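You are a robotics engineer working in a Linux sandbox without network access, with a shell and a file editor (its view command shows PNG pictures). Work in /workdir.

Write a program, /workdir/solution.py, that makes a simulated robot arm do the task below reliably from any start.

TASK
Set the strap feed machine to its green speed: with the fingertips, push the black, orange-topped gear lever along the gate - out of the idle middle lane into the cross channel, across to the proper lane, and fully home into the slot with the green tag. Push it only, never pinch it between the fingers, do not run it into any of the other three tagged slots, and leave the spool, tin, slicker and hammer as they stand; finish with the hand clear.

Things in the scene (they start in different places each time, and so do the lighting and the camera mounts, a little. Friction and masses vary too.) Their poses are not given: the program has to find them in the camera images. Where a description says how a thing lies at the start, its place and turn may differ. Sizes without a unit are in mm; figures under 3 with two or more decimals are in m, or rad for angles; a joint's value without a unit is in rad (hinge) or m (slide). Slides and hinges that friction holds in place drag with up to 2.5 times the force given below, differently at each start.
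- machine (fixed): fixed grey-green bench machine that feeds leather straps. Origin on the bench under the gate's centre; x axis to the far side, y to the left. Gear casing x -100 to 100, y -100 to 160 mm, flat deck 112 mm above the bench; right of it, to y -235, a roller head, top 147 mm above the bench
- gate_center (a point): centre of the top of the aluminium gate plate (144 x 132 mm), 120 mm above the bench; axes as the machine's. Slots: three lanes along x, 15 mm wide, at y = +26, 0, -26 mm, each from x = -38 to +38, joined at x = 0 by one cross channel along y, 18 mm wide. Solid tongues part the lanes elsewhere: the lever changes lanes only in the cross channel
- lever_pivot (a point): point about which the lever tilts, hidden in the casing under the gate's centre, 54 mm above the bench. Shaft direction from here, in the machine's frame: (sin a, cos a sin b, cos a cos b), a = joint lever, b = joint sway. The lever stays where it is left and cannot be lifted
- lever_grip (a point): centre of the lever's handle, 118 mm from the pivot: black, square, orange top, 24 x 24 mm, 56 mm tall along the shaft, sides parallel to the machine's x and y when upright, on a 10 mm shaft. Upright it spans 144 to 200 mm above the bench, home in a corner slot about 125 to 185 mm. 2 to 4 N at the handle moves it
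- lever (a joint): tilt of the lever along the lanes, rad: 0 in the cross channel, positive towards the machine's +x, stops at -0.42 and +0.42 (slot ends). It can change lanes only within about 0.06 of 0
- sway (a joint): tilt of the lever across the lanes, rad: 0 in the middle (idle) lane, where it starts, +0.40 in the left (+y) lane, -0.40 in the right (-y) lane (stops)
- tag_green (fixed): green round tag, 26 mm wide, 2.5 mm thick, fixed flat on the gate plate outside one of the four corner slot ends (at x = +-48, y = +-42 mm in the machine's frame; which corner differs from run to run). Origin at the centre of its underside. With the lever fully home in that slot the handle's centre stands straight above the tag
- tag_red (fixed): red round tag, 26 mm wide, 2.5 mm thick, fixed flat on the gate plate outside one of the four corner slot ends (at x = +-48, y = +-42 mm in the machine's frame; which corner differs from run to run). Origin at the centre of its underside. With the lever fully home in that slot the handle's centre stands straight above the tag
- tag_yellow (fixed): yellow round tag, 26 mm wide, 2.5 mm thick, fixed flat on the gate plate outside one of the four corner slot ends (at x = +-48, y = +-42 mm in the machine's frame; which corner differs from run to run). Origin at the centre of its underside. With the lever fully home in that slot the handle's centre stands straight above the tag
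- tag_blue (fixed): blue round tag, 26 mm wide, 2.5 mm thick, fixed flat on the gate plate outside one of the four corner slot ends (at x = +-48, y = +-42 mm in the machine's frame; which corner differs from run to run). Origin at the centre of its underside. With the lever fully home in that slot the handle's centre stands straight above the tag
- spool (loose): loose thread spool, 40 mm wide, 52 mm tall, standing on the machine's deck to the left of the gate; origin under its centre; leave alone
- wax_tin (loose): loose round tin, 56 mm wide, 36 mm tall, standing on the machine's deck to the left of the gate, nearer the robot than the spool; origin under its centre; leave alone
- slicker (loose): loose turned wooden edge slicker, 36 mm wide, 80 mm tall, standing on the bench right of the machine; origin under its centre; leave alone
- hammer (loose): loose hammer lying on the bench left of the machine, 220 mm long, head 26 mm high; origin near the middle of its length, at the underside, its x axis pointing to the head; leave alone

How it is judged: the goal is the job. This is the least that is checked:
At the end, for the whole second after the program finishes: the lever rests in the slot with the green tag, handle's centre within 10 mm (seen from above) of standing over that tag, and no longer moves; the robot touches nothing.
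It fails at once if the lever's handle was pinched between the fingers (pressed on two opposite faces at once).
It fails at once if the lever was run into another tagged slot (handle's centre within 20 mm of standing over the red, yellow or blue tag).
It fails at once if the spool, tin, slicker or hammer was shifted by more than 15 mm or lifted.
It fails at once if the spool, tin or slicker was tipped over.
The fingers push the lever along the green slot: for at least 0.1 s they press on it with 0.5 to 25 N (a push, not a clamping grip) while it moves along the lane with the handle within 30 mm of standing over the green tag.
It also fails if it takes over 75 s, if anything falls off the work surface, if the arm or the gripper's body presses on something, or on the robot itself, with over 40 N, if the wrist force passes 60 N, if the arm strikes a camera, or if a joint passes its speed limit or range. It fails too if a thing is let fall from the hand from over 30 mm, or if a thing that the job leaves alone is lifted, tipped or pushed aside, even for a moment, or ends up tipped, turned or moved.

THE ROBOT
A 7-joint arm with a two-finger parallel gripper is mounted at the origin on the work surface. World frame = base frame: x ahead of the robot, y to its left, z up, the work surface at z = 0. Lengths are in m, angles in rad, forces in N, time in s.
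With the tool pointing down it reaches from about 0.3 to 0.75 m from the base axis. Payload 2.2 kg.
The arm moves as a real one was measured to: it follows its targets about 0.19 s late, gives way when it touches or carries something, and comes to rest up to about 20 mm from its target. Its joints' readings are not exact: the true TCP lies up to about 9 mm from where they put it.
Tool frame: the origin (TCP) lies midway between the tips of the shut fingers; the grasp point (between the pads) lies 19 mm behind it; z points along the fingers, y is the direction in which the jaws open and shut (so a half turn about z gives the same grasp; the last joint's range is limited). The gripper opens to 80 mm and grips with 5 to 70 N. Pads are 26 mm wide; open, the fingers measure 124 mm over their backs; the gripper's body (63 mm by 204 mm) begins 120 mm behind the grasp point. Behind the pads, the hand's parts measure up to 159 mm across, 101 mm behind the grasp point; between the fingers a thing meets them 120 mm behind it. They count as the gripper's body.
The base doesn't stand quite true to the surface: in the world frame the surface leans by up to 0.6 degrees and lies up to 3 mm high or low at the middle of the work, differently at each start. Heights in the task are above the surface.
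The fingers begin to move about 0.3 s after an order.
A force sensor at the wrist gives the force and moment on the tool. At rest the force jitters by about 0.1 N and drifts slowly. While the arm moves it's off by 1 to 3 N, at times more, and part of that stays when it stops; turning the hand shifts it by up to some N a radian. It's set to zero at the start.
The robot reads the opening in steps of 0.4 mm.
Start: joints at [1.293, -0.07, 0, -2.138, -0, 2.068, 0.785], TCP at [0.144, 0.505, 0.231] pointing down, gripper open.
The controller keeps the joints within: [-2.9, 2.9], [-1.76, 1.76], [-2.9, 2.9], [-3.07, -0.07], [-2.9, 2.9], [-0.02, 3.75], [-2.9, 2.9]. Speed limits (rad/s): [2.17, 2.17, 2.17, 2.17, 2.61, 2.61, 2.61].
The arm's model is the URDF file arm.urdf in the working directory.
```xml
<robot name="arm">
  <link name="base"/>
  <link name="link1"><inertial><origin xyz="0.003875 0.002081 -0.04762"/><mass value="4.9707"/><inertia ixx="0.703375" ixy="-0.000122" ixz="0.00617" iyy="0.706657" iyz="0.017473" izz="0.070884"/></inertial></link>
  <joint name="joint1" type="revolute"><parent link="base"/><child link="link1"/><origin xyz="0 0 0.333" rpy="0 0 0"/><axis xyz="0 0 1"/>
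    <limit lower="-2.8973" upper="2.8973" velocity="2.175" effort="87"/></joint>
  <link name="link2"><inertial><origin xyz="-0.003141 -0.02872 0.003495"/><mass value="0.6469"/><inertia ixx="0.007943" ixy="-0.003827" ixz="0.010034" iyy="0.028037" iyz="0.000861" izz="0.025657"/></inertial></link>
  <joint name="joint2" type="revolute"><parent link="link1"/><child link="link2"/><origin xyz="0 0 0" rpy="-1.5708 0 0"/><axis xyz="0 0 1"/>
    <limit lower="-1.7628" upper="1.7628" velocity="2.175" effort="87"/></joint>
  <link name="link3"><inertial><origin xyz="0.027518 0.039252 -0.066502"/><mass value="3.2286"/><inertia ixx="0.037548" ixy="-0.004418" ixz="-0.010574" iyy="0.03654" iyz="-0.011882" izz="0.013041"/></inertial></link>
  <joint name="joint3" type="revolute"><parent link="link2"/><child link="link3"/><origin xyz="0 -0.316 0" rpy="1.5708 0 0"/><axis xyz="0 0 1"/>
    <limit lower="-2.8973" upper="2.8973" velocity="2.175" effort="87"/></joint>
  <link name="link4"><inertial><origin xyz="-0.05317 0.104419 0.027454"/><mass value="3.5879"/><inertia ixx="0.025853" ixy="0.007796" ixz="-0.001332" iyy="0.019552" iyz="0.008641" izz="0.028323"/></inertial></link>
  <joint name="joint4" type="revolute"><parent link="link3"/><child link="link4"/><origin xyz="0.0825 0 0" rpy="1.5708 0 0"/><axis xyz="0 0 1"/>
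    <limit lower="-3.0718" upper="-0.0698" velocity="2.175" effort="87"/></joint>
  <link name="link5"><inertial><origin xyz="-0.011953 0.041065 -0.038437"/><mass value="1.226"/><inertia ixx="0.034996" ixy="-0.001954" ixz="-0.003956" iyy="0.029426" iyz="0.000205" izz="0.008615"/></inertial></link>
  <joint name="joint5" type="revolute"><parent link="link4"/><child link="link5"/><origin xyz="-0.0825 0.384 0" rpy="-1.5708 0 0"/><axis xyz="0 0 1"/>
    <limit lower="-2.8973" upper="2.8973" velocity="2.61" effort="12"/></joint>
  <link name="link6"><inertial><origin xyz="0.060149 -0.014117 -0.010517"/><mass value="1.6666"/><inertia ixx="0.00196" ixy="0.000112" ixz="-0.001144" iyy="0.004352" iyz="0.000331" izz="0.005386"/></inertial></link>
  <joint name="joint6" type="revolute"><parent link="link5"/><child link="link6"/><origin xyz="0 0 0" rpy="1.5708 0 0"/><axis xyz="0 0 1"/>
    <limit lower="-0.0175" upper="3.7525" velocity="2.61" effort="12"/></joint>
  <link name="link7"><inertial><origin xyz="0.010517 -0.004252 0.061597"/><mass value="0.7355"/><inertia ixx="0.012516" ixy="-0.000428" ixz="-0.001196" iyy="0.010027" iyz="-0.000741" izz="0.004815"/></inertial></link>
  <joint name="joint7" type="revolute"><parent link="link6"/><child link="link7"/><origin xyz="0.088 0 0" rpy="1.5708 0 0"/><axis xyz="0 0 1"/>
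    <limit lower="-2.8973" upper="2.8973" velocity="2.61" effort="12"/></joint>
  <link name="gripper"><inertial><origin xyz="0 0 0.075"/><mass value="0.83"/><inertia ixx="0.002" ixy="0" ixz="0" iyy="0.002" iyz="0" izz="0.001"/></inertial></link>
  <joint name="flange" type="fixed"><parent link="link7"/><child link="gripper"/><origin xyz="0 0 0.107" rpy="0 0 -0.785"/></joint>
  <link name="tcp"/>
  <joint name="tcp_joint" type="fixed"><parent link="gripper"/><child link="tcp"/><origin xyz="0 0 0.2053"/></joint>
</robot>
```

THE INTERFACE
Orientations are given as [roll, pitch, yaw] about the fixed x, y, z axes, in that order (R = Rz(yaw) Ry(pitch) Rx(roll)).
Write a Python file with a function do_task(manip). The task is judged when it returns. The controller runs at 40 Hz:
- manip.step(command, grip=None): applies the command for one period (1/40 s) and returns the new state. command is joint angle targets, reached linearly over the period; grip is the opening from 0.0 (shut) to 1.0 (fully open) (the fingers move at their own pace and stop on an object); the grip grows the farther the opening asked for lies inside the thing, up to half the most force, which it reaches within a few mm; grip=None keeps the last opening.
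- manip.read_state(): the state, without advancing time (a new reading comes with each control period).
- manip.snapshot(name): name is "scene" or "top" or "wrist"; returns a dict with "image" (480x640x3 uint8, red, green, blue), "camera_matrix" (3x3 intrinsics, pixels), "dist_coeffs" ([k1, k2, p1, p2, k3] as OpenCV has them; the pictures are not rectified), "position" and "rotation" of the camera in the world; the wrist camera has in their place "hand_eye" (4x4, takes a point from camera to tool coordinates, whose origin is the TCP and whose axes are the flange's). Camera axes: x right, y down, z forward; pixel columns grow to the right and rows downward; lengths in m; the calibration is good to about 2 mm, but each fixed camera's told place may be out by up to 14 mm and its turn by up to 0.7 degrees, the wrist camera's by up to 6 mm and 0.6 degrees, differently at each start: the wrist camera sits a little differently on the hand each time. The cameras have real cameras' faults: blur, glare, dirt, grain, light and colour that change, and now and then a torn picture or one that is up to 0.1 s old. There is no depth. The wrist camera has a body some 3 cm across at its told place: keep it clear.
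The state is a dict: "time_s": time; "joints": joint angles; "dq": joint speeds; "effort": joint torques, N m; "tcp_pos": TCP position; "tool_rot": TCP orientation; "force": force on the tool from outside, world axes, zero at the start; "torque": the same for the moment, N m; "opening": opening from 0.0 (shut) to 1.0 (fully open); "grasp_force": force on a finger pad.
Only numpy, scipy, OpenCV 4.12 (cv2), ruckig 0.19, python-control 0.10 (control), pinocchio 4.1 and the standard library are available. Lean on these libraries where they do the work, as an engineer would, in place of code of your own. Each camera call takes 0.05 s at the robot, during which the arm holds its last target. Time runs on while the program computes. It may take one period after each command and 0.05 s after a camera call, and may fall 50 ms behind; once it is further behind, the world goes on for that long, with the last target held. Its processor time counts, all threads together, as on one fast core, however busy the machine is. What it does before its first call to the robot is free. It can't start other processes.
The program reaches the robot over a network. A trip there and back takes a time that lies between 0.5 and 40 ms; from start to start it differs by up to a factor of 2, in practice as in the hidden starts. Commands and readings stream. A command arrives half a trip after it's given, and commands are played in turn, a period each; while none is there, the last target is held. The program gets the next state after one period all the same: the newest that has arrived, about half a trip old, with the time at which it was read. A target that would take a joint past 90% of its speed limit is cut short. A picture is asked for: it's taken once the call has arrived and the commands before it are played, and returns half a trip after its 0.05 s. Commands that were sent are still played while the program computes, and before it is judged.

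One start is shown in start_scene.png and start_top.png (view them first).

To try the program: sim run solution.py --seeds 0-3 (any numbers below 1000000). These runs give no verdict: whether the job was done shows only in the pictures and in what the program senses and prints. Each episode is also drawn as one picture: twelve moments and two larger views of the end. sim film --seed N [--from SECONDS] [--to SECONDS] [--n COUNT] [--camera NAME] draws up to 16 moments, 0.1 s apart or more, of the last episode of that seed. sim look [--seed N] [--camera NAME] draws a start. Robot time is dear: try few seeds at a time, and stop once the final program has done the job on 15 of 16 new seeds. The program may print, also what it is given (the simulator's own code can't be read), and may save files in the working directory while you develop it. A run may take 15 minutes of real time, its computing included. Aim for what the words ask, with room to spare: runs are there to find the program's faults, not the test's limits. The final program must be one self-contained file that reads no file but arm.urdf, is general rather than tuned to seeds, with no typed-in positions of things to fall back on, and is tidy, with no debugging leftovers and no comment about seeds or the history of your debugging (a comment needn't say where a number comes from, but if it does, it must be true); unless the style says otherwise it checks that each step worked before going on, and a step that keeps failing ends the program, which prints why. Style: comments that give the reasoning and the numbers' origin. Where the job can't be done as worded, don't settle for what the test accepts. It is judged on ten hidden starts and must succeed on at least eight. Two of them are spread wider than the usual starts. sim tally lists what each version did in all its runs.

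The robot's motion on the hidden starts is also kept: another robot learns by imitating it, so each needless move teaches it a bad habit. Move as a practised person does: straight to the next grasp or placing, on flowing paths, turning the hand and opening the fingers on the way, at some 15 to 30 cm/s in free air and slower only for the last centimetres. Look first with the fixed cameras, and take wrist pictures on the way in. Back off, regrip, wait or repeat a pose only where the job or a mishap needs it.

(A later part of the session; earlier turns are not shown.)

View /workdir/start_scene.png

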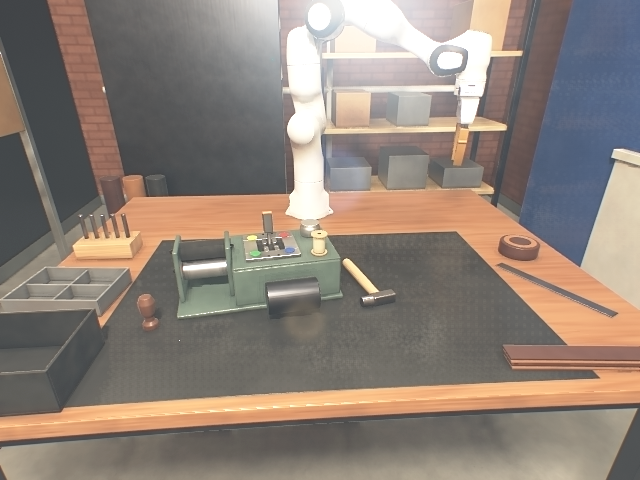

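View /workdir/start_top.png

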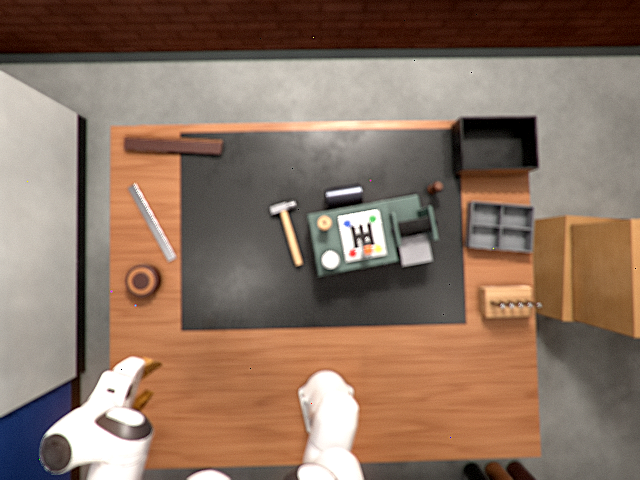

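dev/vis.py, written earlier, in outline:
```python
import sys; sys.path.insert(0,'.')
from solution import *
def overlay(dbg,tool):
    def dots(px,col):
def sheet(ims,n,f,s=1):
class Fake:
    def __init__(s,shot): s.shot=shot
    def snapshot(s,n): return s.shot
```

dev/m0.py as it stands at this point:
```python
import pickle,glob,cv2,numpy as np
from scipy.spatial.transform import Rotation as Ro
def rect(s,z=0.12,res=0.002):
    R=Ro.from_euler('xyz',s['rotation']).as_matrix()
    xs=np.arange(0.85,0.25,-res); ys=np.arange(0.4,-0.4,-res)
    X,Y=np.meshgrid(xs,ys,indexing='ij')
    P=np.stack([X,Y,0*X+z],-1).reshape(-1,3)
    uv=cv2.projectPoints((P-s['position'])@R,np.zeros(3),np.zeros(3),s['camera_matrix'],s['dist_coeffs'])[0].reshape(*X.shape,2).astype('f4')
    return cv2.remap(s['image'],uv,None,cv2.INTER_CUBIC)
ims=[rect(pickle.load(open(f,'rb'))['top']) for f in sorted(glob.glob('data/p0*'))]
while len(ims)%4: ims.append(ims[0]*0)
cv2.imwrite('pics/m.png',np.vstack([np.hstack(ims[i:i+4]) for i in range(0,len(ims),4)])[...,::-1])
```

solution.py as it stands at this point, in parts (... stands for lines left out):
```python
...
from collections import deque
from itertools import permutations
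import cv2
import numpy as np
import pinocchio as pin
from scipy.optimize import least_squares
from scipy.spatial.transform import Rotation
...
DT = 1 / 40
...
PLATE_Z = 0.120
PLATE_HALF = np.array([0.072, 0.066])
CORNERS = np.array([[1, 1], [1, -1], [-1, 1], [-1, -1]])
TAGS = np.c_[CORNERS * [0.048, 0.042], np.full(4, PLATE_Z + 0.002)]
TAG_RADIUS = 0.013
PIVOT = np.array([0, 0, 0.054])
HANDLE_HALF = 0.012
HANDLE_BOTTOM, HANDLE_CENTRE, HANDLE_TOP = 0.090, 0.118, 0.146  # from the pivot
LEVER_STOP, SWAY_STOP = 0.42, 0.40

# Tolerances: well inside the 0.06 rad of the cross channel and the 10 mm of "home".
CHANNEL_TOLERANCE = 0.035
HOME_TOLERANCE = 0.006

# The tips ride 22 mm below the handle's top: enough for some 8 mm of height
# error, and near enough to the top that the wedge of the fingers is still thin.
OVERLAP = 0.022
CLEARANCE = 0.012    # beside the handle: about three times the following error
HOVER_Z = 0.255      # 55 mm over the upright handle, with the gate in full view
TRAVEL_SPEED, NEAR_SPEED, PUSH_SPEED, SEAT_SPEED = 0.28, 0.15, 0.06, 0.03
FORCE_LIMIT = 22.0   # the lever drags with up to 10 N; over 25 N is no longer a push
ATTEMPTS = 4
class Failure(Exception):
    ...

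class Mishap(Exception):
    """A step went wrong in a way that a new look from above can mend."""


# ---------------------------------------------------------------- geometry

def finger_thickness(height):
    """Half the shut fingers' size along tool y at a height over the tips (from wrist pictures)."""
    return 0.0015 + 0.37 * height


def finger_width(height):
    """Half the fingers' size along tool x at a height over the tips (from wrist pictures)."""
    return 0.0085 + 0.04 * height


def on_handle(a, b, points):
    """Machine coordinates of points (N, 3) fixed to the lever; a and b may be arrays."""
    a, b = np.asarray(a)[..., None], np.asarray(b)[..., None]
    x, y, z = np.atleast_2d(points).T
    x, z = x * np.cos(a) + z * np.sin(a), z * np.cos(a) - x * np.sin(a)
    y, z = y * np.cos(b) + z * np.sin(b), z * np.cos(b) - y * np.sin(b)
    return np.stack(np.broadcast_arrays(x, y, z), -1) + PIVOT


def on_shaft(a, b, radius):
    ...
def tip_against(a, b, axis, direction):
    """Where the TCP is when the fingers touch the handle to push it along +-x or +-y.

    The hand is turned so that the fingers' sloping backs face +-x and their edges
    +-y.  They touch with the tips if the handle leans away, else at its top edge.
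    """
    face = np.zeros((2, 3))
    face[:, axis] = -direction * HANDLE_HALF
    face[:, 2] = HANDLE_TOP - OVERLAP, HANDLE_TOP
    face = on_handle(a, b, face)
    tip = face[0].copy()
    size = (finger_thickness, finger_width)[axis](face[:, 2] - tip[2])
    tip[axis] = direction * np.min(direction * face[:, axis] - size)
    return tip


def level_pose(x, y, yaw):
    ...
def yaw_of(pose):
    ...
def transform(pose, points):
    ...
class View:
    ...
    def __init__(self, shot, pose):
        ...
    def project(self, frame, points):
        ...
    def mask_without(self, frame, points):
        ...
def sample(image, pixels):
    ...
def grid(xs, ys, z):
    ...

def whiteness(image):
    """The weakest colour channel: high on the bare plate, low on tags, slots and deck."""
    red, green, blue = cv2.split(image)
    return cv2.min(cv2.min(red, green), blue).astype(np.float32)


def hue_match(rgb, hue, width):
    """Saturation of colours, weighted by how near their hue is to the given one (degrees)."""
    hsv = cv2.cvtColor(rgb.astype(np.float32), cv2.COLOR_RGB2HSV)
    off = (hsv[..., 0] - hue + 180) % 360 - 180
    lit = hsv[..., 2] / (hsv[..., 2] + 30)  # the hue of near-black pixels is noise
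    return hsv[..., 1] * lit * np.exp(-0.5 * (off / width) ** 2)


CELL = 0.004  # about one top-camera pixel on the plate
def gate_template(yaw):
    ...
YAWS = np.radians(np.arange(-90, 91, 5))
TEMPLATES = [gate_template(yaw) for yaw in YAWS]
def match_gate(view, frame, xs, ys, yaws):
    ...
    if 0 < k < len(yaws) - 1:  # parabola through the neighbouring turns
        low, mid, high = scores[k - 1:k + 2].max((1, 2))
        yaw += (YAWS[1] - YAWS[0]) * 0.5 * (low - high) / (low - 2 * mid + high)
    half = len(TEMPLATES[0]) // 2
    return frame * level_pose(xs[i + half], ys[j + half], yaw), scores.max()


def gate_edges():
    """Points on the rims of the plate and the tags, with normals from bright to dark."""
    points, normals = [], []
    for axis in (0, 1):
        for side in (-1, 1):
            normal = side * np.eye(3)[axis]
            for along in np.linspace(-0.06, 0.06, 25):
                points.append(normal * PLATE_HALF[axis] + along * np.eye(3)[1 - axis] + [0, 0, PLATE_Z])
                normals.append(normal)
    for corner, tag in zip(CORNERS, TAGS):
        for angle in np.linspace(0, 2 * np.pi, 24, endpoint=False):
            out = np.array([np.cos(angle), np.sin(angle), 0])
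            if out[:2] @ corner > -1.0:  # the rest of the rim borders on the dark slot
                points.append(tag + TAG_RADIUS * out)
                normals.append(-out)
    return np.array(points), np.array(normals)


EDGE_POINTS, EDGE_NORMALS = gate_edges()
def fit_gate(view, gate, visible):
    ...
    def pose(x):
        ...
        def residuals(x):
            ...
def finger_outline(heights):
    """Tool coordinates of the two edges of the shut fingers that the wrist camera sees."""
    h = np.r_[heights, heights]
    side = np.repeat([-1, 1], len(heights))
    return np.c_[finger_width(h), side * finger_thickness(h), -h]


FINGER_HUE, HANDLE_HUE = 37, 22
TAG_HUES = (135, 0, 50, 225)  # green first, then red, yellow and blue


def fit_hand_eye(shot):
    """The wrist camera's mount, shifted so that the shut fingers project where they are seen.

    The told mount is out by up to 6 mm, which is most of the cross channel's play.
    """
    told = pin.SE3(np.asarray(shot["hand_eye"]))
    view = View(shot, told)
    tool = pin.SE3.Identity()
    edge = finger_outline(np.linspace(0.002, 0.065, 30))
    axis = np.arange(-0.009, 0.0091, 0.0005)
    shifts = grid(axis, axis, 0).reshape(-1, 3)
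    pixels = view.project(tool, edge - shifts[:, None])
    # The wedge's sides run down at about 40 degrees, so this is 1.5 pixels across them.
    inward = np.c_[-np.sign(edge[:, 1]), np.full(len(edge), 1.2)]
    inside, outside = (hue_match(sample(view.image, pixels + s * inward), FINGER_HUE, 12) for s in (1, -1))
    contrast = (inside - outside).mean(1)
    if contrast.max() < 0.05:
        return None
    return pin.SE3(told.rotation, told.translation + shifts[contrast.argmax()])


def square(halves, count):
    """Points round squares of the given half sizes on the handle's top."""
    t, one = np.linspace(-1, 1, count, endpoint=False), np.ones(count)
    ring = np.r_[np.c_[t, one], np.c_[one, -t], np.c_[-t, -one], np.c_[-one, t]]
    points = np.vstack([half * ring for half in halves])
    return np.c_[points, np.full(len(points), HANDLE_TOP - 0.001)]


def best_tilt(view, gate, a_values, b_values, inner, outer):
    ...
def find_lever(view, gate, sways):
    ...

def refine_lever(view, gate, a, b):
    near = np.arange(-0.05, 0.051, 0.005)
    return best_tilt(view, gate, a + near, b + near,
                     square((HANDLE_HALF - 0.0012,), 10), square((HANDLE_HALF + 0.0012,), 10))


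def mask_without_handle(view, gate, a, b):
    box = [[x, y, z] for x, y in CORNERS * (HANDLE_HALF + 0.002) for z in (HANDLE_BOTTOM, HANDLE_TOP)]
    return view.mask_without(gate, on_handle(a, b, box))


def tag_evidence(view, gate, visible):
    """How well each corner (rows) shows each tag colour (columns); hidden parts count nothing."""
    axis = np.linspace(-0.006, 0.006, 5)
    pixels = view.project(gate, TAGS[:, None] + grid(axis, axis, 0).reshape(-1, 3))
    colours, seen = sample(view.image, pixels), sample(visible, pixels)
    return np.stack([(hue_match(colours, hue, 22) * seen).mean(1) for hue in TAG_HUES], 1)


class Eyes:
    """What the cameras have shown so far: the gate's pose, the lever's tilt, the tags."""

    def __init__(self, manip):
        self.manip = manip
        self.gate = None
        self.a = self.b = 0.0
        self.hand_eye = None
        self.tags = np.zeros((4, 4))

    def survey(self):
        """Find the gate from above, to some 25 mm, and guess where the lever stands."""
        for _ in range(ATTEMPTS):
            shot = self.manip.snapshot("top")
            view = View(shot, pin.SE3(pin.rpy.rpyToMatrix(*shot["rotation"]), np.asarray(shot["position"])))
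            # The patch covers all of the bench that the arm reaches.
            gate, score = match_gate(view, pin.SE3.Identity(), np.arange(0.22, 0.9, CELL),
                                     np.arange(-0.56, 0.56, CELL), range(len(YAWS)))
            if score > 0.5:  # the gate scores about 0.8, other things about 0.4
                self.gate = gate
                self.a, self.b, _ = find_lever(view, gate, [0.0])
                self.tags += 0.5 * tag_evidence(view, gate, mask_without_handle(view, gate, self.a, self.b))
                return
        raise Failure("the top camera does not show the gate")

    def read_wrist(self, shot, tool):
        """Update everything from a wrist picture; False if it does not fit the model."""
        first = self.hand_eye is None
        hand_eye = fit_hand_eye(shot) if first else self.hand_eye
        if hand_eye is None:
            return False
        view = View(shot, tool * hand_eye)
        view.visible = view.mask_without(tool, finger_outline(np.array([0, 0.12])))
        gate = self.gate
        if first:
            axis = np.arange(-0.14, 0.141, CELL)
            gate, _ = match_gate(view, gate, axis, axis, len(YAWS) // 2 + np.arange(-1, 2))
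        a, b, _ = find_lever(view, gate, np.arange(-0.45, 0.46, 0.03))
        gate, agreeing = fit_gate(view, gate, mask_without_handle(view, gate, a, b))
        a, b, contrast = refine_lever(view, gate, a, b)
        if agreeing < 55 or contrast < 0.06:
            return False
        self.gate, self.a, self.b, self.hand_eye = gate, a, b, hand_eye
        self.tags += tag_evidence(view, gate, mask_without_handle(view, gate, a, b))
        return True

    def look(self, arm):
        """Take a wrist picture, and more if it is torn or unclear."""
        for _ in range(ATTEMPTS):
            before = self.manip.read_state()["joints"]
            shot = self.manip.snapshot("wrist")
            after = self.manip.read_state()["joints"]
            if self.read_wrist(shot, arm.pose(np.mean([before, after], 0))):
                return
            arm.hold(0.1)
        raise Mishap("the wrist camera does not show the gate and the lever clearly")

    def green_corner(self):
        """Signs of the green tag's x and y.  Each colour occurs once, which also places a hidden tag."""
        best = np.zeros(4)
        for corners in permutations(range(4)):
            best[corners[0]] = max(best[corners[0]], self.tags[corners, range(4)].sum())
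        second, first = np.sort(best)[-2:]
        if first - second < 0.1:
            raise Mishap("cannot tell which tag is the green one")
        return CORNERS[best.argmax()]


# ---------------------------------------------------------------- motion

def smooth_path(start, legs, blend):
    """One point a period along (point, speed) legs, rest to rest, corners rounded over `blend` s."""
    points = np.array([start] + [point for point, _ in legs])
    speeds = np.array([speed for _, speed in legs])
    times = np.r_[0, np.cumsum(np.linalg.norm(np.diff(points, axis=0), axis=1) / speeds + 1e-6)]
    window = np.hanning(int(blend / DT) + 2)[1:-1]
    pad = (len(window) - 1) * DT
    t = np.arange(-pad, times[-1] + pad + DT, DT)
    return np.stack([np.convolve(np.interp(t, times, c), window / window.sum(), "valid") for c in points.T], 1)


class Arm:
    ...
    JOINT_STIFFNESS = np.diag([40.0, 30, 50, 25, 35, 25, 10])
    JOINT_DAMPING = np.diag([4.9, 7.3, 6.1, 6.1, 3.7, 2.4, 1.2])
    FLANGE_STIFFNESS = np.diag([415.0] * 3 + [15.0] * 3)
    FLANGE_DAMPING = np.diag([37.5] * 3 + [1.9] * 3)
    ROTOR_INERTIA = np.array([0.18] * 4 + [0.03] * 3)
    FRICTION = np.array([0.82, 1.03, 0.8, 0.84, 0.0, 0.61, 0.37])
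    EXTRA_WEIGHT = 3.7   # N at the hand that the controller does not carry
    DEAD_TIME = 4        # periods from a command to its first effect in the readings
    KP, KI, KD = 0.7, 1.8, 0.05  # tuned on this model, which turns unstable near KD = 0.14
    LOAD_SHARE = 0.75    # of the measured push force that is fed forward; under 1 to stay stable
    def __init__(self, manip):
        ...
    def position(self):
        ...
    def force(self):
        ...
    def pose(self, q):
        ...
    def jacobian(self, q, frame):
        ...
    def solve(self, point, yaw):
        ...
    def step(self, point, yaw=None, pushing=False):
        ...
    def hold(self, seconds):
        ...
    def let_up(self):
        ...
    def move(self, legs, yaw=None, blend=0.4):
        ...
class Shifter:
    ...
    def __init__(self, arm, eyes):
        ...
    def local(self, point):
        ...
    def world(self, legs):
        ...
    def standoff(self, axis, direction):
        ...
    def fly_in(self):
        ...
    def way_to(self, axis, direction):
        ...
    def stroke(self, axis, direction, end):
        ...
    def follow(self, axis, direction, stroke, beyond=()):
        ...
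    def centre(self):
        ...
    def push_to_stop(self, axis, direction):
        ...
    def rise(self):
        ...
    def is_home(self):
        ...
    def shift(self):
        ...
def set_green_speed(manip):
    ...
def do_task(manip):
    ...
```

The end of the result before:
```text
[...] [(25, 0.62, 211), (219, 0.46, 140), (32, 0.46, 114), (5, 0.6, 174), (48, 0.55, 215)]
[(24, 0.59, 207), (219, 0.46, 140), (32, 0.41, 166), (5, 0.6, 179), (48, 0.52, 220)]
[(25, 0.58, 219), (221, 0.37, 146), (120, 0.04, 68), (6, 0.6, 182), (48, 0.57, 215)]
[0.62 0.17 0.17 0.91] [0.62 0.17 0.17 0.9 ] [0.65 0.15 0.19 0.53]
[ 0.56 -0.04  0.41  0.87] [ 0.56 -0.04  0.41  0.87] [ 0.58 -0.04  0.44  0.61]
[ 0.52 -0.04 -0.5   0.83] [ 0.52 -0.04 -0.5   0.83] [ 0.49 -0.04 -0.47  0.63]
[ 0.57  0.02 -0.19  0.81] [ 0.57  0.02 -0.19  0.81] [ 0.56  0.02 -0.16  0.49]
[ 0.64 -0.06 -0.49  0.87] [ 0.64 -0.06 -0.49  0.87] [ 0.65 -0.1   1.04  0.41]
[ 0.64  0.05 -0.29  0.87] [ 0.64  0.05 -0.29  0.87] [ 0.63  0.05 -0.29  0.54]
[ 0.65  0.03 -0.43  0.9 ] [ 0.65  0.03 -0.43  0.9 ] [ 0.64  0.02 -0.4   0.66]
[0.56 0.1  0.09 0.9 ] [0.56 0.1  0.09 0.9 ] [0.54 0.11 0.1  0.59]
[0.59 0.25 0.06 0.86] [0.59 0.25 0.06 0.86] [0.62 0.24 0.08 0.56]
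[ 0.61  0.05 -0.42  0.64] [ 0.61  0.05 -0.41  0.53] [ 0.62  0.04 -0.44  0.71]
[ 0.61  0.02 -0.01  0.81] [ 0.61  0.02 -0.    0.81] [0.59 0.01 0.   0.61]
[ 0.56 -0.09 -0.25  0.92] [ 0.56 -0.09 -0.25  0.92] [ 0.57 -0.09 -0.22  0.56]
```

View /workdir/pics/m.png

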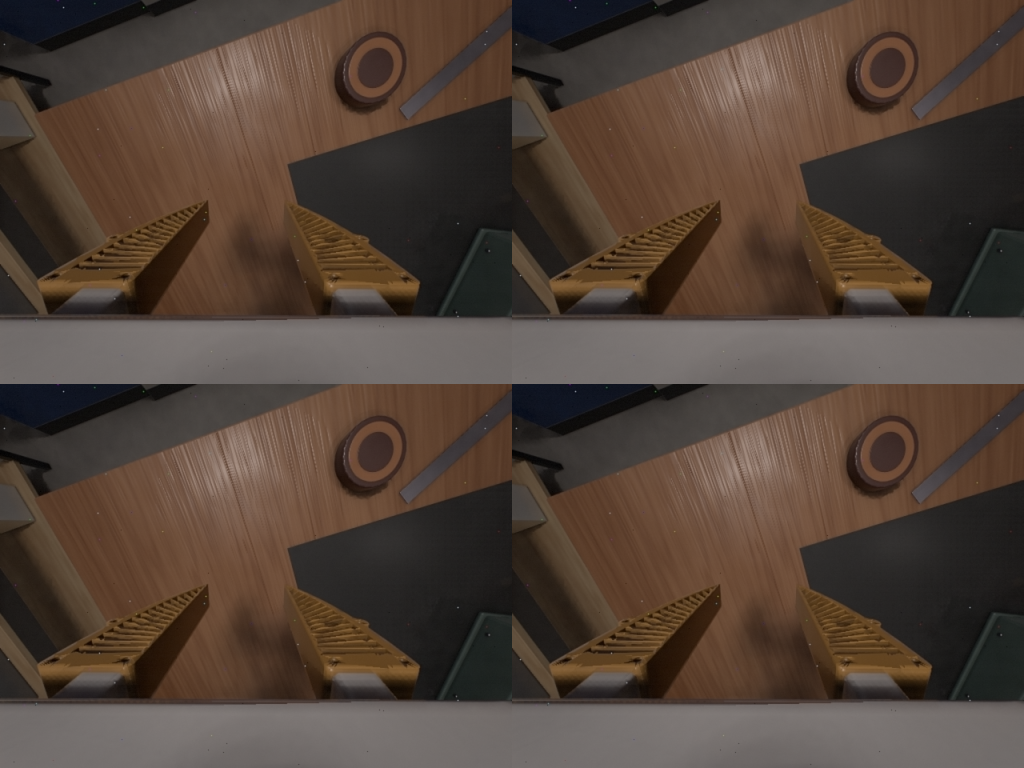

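```bash
cd /workdir; python3 - <<'E'
s=open('solution.py').read()
def rep(a,b):
    global s
    assert s.count(a)==1,(s.count(a),a); s=s.replace(a,b)
def between(a,b,new):
    global s
    i=s.index(a); j=s.index(b,i); s=s[:i]+new+s[j:]
between("def finger_thickness","def on_handle",'''def finger_thickness(height):
    """Half the shut fingers' size along tool y at a height over the tips (fitted to wrist pictures)."""
    return 0.002 + 0.44 * height


''')
rep("LEVER_STOP, SWAY_STOP = 0.42, 0.40\n","LEVER_STOP, SWAY_STOP = 0.42, 0.40\nPAD_HALF = 0.013\n")
rep("    size = (finger_thickness, finger_width)[axis](face[:, 2] - tip[2])\n","    size = finger_thickness(face[:, 2] - tip[2]) if axis == 0 else PAD_HALF\n")
rep("np.c_[finger_width(h), side","np.c_[np.full(len(h), PAD_HALF), side")
between("def hue_match","CELL =",'''def to_hsv(rgb):
    return cv2.cvtColor(rgb.astype(np.float32), cv2.COLOR_RGB2HSV)


def hue_match(hsv, low, high, width):
    """Saturation of colours, weighted by how near their hue is to a range (degrees)."""
    off = np.abs((hsv[..., 0] - (low + high) / 2 + 180) % 360 - 180) - (high - low) / 2
    lit = hsv[..., 2] / (hsv[..., 2] + 30)  # the hue of near-black pixels is noise
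    return hsv[..., 1] * lit * np.exp(-0.5 * (np.maximum(off, 0) / width) ** 2)


# Hues as wrist pictures show them.  Where its red channel clips, the orange turns yellow.
FINGER_HUES = (30, 45)
HANDLE_HUES, CLIPPED_HANDLE_HUE = (19, 26), 55
TAG_HUES = ((115, 150), (-5, 8), (42, 62), (205, 230))  # green, red, yellow, blue
GREEN, YELLOW = 0, 2

''')
rep('''FINGER_HUE, HANDLE_HUE = 37, 22
TAG_HUES = (135, 0, 50, 225)  # green first, then red, yellow and blue


''','')
between("def fit_hand_eye","def square",'''def find_mount_shift(view):
    """How far the wrist camera sits from its told place, from where it sees the shut fingers.

    The view's pose is the told mount, in tool coordinates.  It is out by up to 6 mm,
    which is most of the cross channel's play.  None if the fingers do not stand out.
    """
    edge = finger_outline(np.linspace(0.002, 0.065, 30))
    axis = np.arange(-0.009, 0.0091, 0.0005)
    shifts = grid(axis, axis, 0).reshape(-1, 3)
    pixels = view.project(pin.SE3.Identity(), edge - shifts[:, None])
    # The wedge's sides run down at about 40 degrees, so this is a pixel or so across them.
    inward = np.c_[-0.8 * np.sign(edge[:, 1]), np.ones(len(edge))]
    inside, outside = (hue_match(to_hsv(sample(view.image, pixels + s * inward)), *FINGER_HUES, 8)
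                       for s in (1, -1))
    contrast = (inside - outside).mean(1)
    return shifts[contrast.argmax()] if contrast.max() > 0.05 else None


''')
between("def square","def mask_without_handle",'''def square(half, count):
    """Points round a square on the handle's top, `count` a side: the +x side, then -x, +y, -y."""
    t, one = np.linspace(-1, 1, 2 * count + 1)[1::2], np.ones(count)
    ring = np.r_[np.c_[one, t], np.c_[-one, t], np.c_[t, one], np.c_[t, -one]]
    return np.c_[half * ring, np.full(len(ring), HANDLE_TOP)]


def best_tilt(view, gate, a_values, b_values, inner, outer, orange):
    """The tilt at which paired points inside and outside the top differ most in orange."""
    a, b = (v.ravel() for v in np.meshgrid(a_values, b_values))
    inner, outer = (view.project(gate, on_handle(a, b, points)) for points in (inner, outer))
    seen = sample(view.visible, inner) * sample(view.visible, outer)
    # A top that is mostly hidden must not win on a few lucky points.
    count = np.maximum(seen.sum(1), 0.35 * seen.shape[1])
    contrast = ((orange(inner) - orange(outer)) * seen).sum(1) / count
    k = contrast.argmax()
    return a[k], b[k], contrast[k]


def find_lever(view, gate, sway_range, yellow_tag=None):
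    """Rough tilt (a, b) of the lever, searched over the whole length of the lanes."""
    may_clip = np.ones_like(view.visible)
    if yellow_tag is not None:  # a clipped orange looks just like the yellow tag
        may_clip = view.mask_without(gate, yellow_tag + TAG_RADIUS * RING)

    def orange(pixels):
        hsv = to_hsv(sample(view.image, pixels))
        clipped = (hsv[..., 2] > 245) & (sample(may_clip, pixels) > 0.5)
        return hue_match(hsv, HANDLE_HUES[0], np.where(clipped, CLIPPED_HANDLE_HUE, HANDLE_HUES[1]), 7)

    inner = np.r_[square(0.005, 3), square(0.009, 3)]
    return best_tilt(view, gate, np.arange(-0.45, 0.46, 0.03), np.arange(-sway_range, sway_range + 0.01, 0.03),
                     inner, np.tile(square(0.016, 3), (2, 1)), orange)[:2]


def refine_lever(view, gate, a, b):
    """Fit the orange cap's outline near a rough tilt: (a, b, contrast)."""
    pixels = view.project(gate, on_handle([a], [b], np.r_[square(0.003, 3), square(0.007, 5)]))
    hues = to_hsv(sample(view.image, pixels))[sample(view.visible, pixels) > 0.5][:, 0]
    high = np.clip(np.median(hues) if len(hues) else 0, HANDLE_HUES[1], CLIPPED_HANDLE_HUE)

    def orange(pixels):
        return hue_match(to_hsv(sample(view.image, pixels)), HANDLE_HUES[0], high, 7)

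    # Where a side of the cap faces the camera, the outline is its lower edge.
    middles = on_handle(a, b, square(HANDLE_HALF, 1))
    camera = transform(gate.inverse(), view.pose.translation)
    facing = np.sum((middles - on_shaft(a, b, HANDLE_TOP)) * (camera - middles), 1) > 0
    lower = np.outer(np.repeat(facing, 8), [0, 0, CAP_HEIGHT])
    near = np.arange(-0.05, 0.051, 0.005)
    return best_tilt(view, gate, a + near, b + near,
                     square(HANDLE_HALF - 0.001, 8) - lower, square(HANDLE_HALF + 0.001, 8) - lower, orange)


''')
rep("PAD_HALF = 0.013\n","PAD_HALF = 0.013\nCAP_HEIGHT = 0.006  # of the handle's orange top, measured in wrist pictures\n")
rep("def gate_edges():",'''RING = np.array([[np.cos(t), np.sin(t), 0] for t in np.linspace(0, 2 * np.pi, 24, endpoint=False)])


def gate_edges():''')
rep('''        for angle in np.linspace(0, 2 * np.pi, 24, endpoint=False):
            out = np.array([np.cos(angle), np.sin(angle), 0])
''','''        for out in RING:
''')
rep('''    colours, seen = sample(view.image, pixels), sample(visible, pixels)
    return np.stack([(hue_match(colours, hue, 22) * seen).mean(1) for hue in TAG_HUES], 1)''','''    hsv, seen = to_hsv(sample(view.image, pixels)), sample(visible, pixels)
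    return np.stack([(hue_match(hsv, *hues, 15) * seen).mean(1) for hues in TAG_HUES], 1)''')
between("class Eyes:","# ---------------------------------------------------------------- motion",'''class Eyes:
    """What the cameras have shown so far: the gate's pose, the lever's tilt, the tags."""

    def __init__(self, manip):
        self.manip = manip
        self.gate = None
        self.a = self.b = 0.0
        self.mount_shifts = []
        self.tags = np.zeros((4, 4))

    def survey(self):
        """Find the gate with a fixed camera, to some 30 mm, and guess where the lever stands."""
        # In a clear picture the gate scores 0.8 from above and 0.6 from the side, other things up to 0.4.
        best = 0.45
        for name in ("top", "scene") * 2:
            shot = self.manip.snapshot(name)
            view = View(shot, pin.SE3(pin.rpy.rpyToMatrix(*shot["rotation"]), np.asarray(shot["position"])))
            # The patch covers all of the bench that the arm reaches.
            gate, score = match_gate(view, pin.SE3.Identity(), np.arange(0.22, 0.9, CELL),
                                     np.arange(-0.56, 0.56, CELL), range(len(YAWS)))
            if score > best:
                best, self.gate = score, gate
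                self.a, self.b = find_lever(view, gate, 0)
                self.tags = 0.5 * tag_evidence(view, gate, mask_without_handle(view, gate, self.a, self.b))
            if best > 0.55:
                break
        if self.gate is None:
            raise Failure("the fixed cameras do not show the gate")

    def read_wrist(self, shot, tool):
        """Update everything from a wrist picture; False if it does not fit the model."""
        told = pin.SE3(np.asarray(shot["hand_eye"]))
        view = View(shot, told)
        shift = find_mount_shift(view)
        shifts = self.mount_shifts + ([] if shift is None else [shift])
        if not shifts:
            return False
        view.pose = tool * pin.SE3(told.rotation, told.translation + np.median(shifts, 0))
        view.visible = view.mask_without(tool, finger_outline(np.array([0, 0.12])))
        if self.mount_shifts:
            gate = self.gate
            a, b = find_lever(view, gate, 0.45, TAGS[self.tags[:, YELLOW].argmax()])
        else:  # the first picture: the gate is known only roughly, and the lever is in the idle lane
            axis = np.arange(-0.15, 0.151, CELL)
            gate, _ = match_gate(view, self.gate, axis, axis, len(YAWS) // 2 + np.arange(-2, 3))
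            a, b = find_lever(view, gate, 0.06)
        gate, agreeing = fit_gate(view, gate, mask_without_handle(view, gate, a, b))
        a, b, contrast = refine_lever(view, gate, a, b)
        if agreeing < 50 or contrast < 0.05:  # good pictures give some 120 and 0.25
            return False
        self.gate, self.a, self.b, self.mount_shifts = gate, a, b, shifts
        self.tags += tag_evidence(view, gate, mask_without_handle(view, gate, a, b))
        return True

    def look(self, arm):
        """Take a wrist picture, and more if it is torn or unclear."""
        for _ in range(ATTEMPTS):
            shot = self.manip.snapshot("wrist")
            before, arm.state = arm.state, self.manip.read_state()
            if self.read_wrist(shot, arm.pose(np.mean([before["joints"], arm.state["joints"]], 0))):
                return
            arm.hold(0.1)
        raise Mishap("the wrist camera does not show the gate and the lever clearly")

    def green_corner(self):
        """Signs of the green tag's x and y.  Each colour occurs once, which also places a hidden tag."""
        best = np.zeros(4)
        for corners in permutations(range(4)):
            best[corners[GREEN]] = max(best[corners[GREEN]], self.tags[corners, range(4)].sum())
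        second, first = np.sort(best)[-2:]
        if first - second < 0.1:  # a tag in full view counts 0.3 to 0.5
            raise Mishap("cannot tell which tag is the green one")
        return CORNERS[best.argmax()]


''')
open('solution.py','w').write(s)
E
cat > dev/re.py <<'E'
import sys,pickle,glob,time; sys.path.insert(0,'dev'); sys.path.insert(0,'.')
import solution as S
from vis import *
np.set_printoptions(precision=3,suppress=True,linewidth=200)
C={}
_r=S.refine_lever
def rl(v,g,a,b):
    r=_r(v,g,a,b); C.update(v=v,g=g,r=r); return r
S.refine_lever=rl
_f=S.fit_gate
def fg(*a):
    r=_f(*a); C['n']=r[1]; return r
S.fit_gate=fg
def replay(f,ims=None,mod=lambda i:i):
    L=pickle.load(open(f,'rb')); e=Eyes(Fake(L['shots'][-1])); e.survey(); o=['top %.2f'%e.a]; R=[]
    for l in L['looks']:
        tool=pin.SE3(l['tool']); t=time.process_time(); ok=e.read_wrist(dict(l['shot'],image=mod(l['shot']['image'])),tool); t=time.process_time()-t
        o.append('%s a%.3f b%.3f c%.2f n%d %s %.2fs'%('ok' if ok else 'BAD',*C['r'],C['n'],np.round(e.mount_shifts[-1][:2]*1e3,1) if ok else '',t)); R.append((ok,*C['r'],*transform(C['g'],[0,0,.12])))
        if ims is not None: ims.append(overlay((C['v'],C['g'],*C['r'][:2],C['n'],C['r'][2],0),tool))
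    return o,np.array(R),e
if __name__=='__main__':
  F=sorted(glob.glob('data/r_*'))
  for cap in (.0,.003,.005,.007,.009,.012):
    S.CAP_HEIGHT=cap; print(cap,np.mean([replay(f)[1][-1,3] for f in F]),np.mean([replay(f)[1][0,3] for f in F]))
  S.CAP_HEIGHT=.006; ims=[]
  for f in F: print(*replay(f,ims)[0],sep=' | ')
  sheet(ims,5,'pics/m.png',.65)
E
mv dev/re.py dev/replay.py; python3 dev/replay.py
```

View /workdir/pics/m.png

```text
0.0 0.18738900125026703 0.2273499220609665
0.003 0.21217882633209229 0.23102768510580063
0.005 0.22926634550094604 0.23419762775301933
0.007 0.2355106845498085 0.23410973325371742
0.009 0.21589253470301628 0.2282329685986042
0.012 0.17287108674645424 0.22210809215903282
top 0.33 | ok a0.350 b0.005 c0.20 n131 [ 3.  -2.5] 0.13s | ok a-0.035 b0.005 c0.24 n123 [ 4.  -2.5] 0.11s | ok a-0.020 b0.005 c0.27 n128 [ 3. -2.] 0.12s | ok a-0.435 b0.395 c0.17 n91 [ 3.  -1.5] 0.12s
top 0.12 | ok a0.160 b0.010 c0.21 n138 [1.  1.5] 0.15s | ok a0.010 b-0.000 c0.31 n114 [0.5 0.5] 0.13s | ok a-0.425 b0.405 c0.23 n90 [0.  1.5] 0.13s
top 0.27 | ok a0.275 b-0.005 c0.28 n126 [ 3. -1.] 0.14s | ok a-0.025 b-0.005 c0.38 n121 [2.5 0. ] 0.14s | ok a0.415 b-0.400 c0.30 n139 [ 3.  -0.5] 0.12s
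top -0.03 | ok a-0.035 b-0.000 c0.25 n120 [3.  3.5] 0.15s | ok a-0.005 b-0.000 c0.30 n119 [3.5 5. ] 0.14s | ok a0.420 b0.395 c0.24 n72 [2.5 4. ] 0.13s
```

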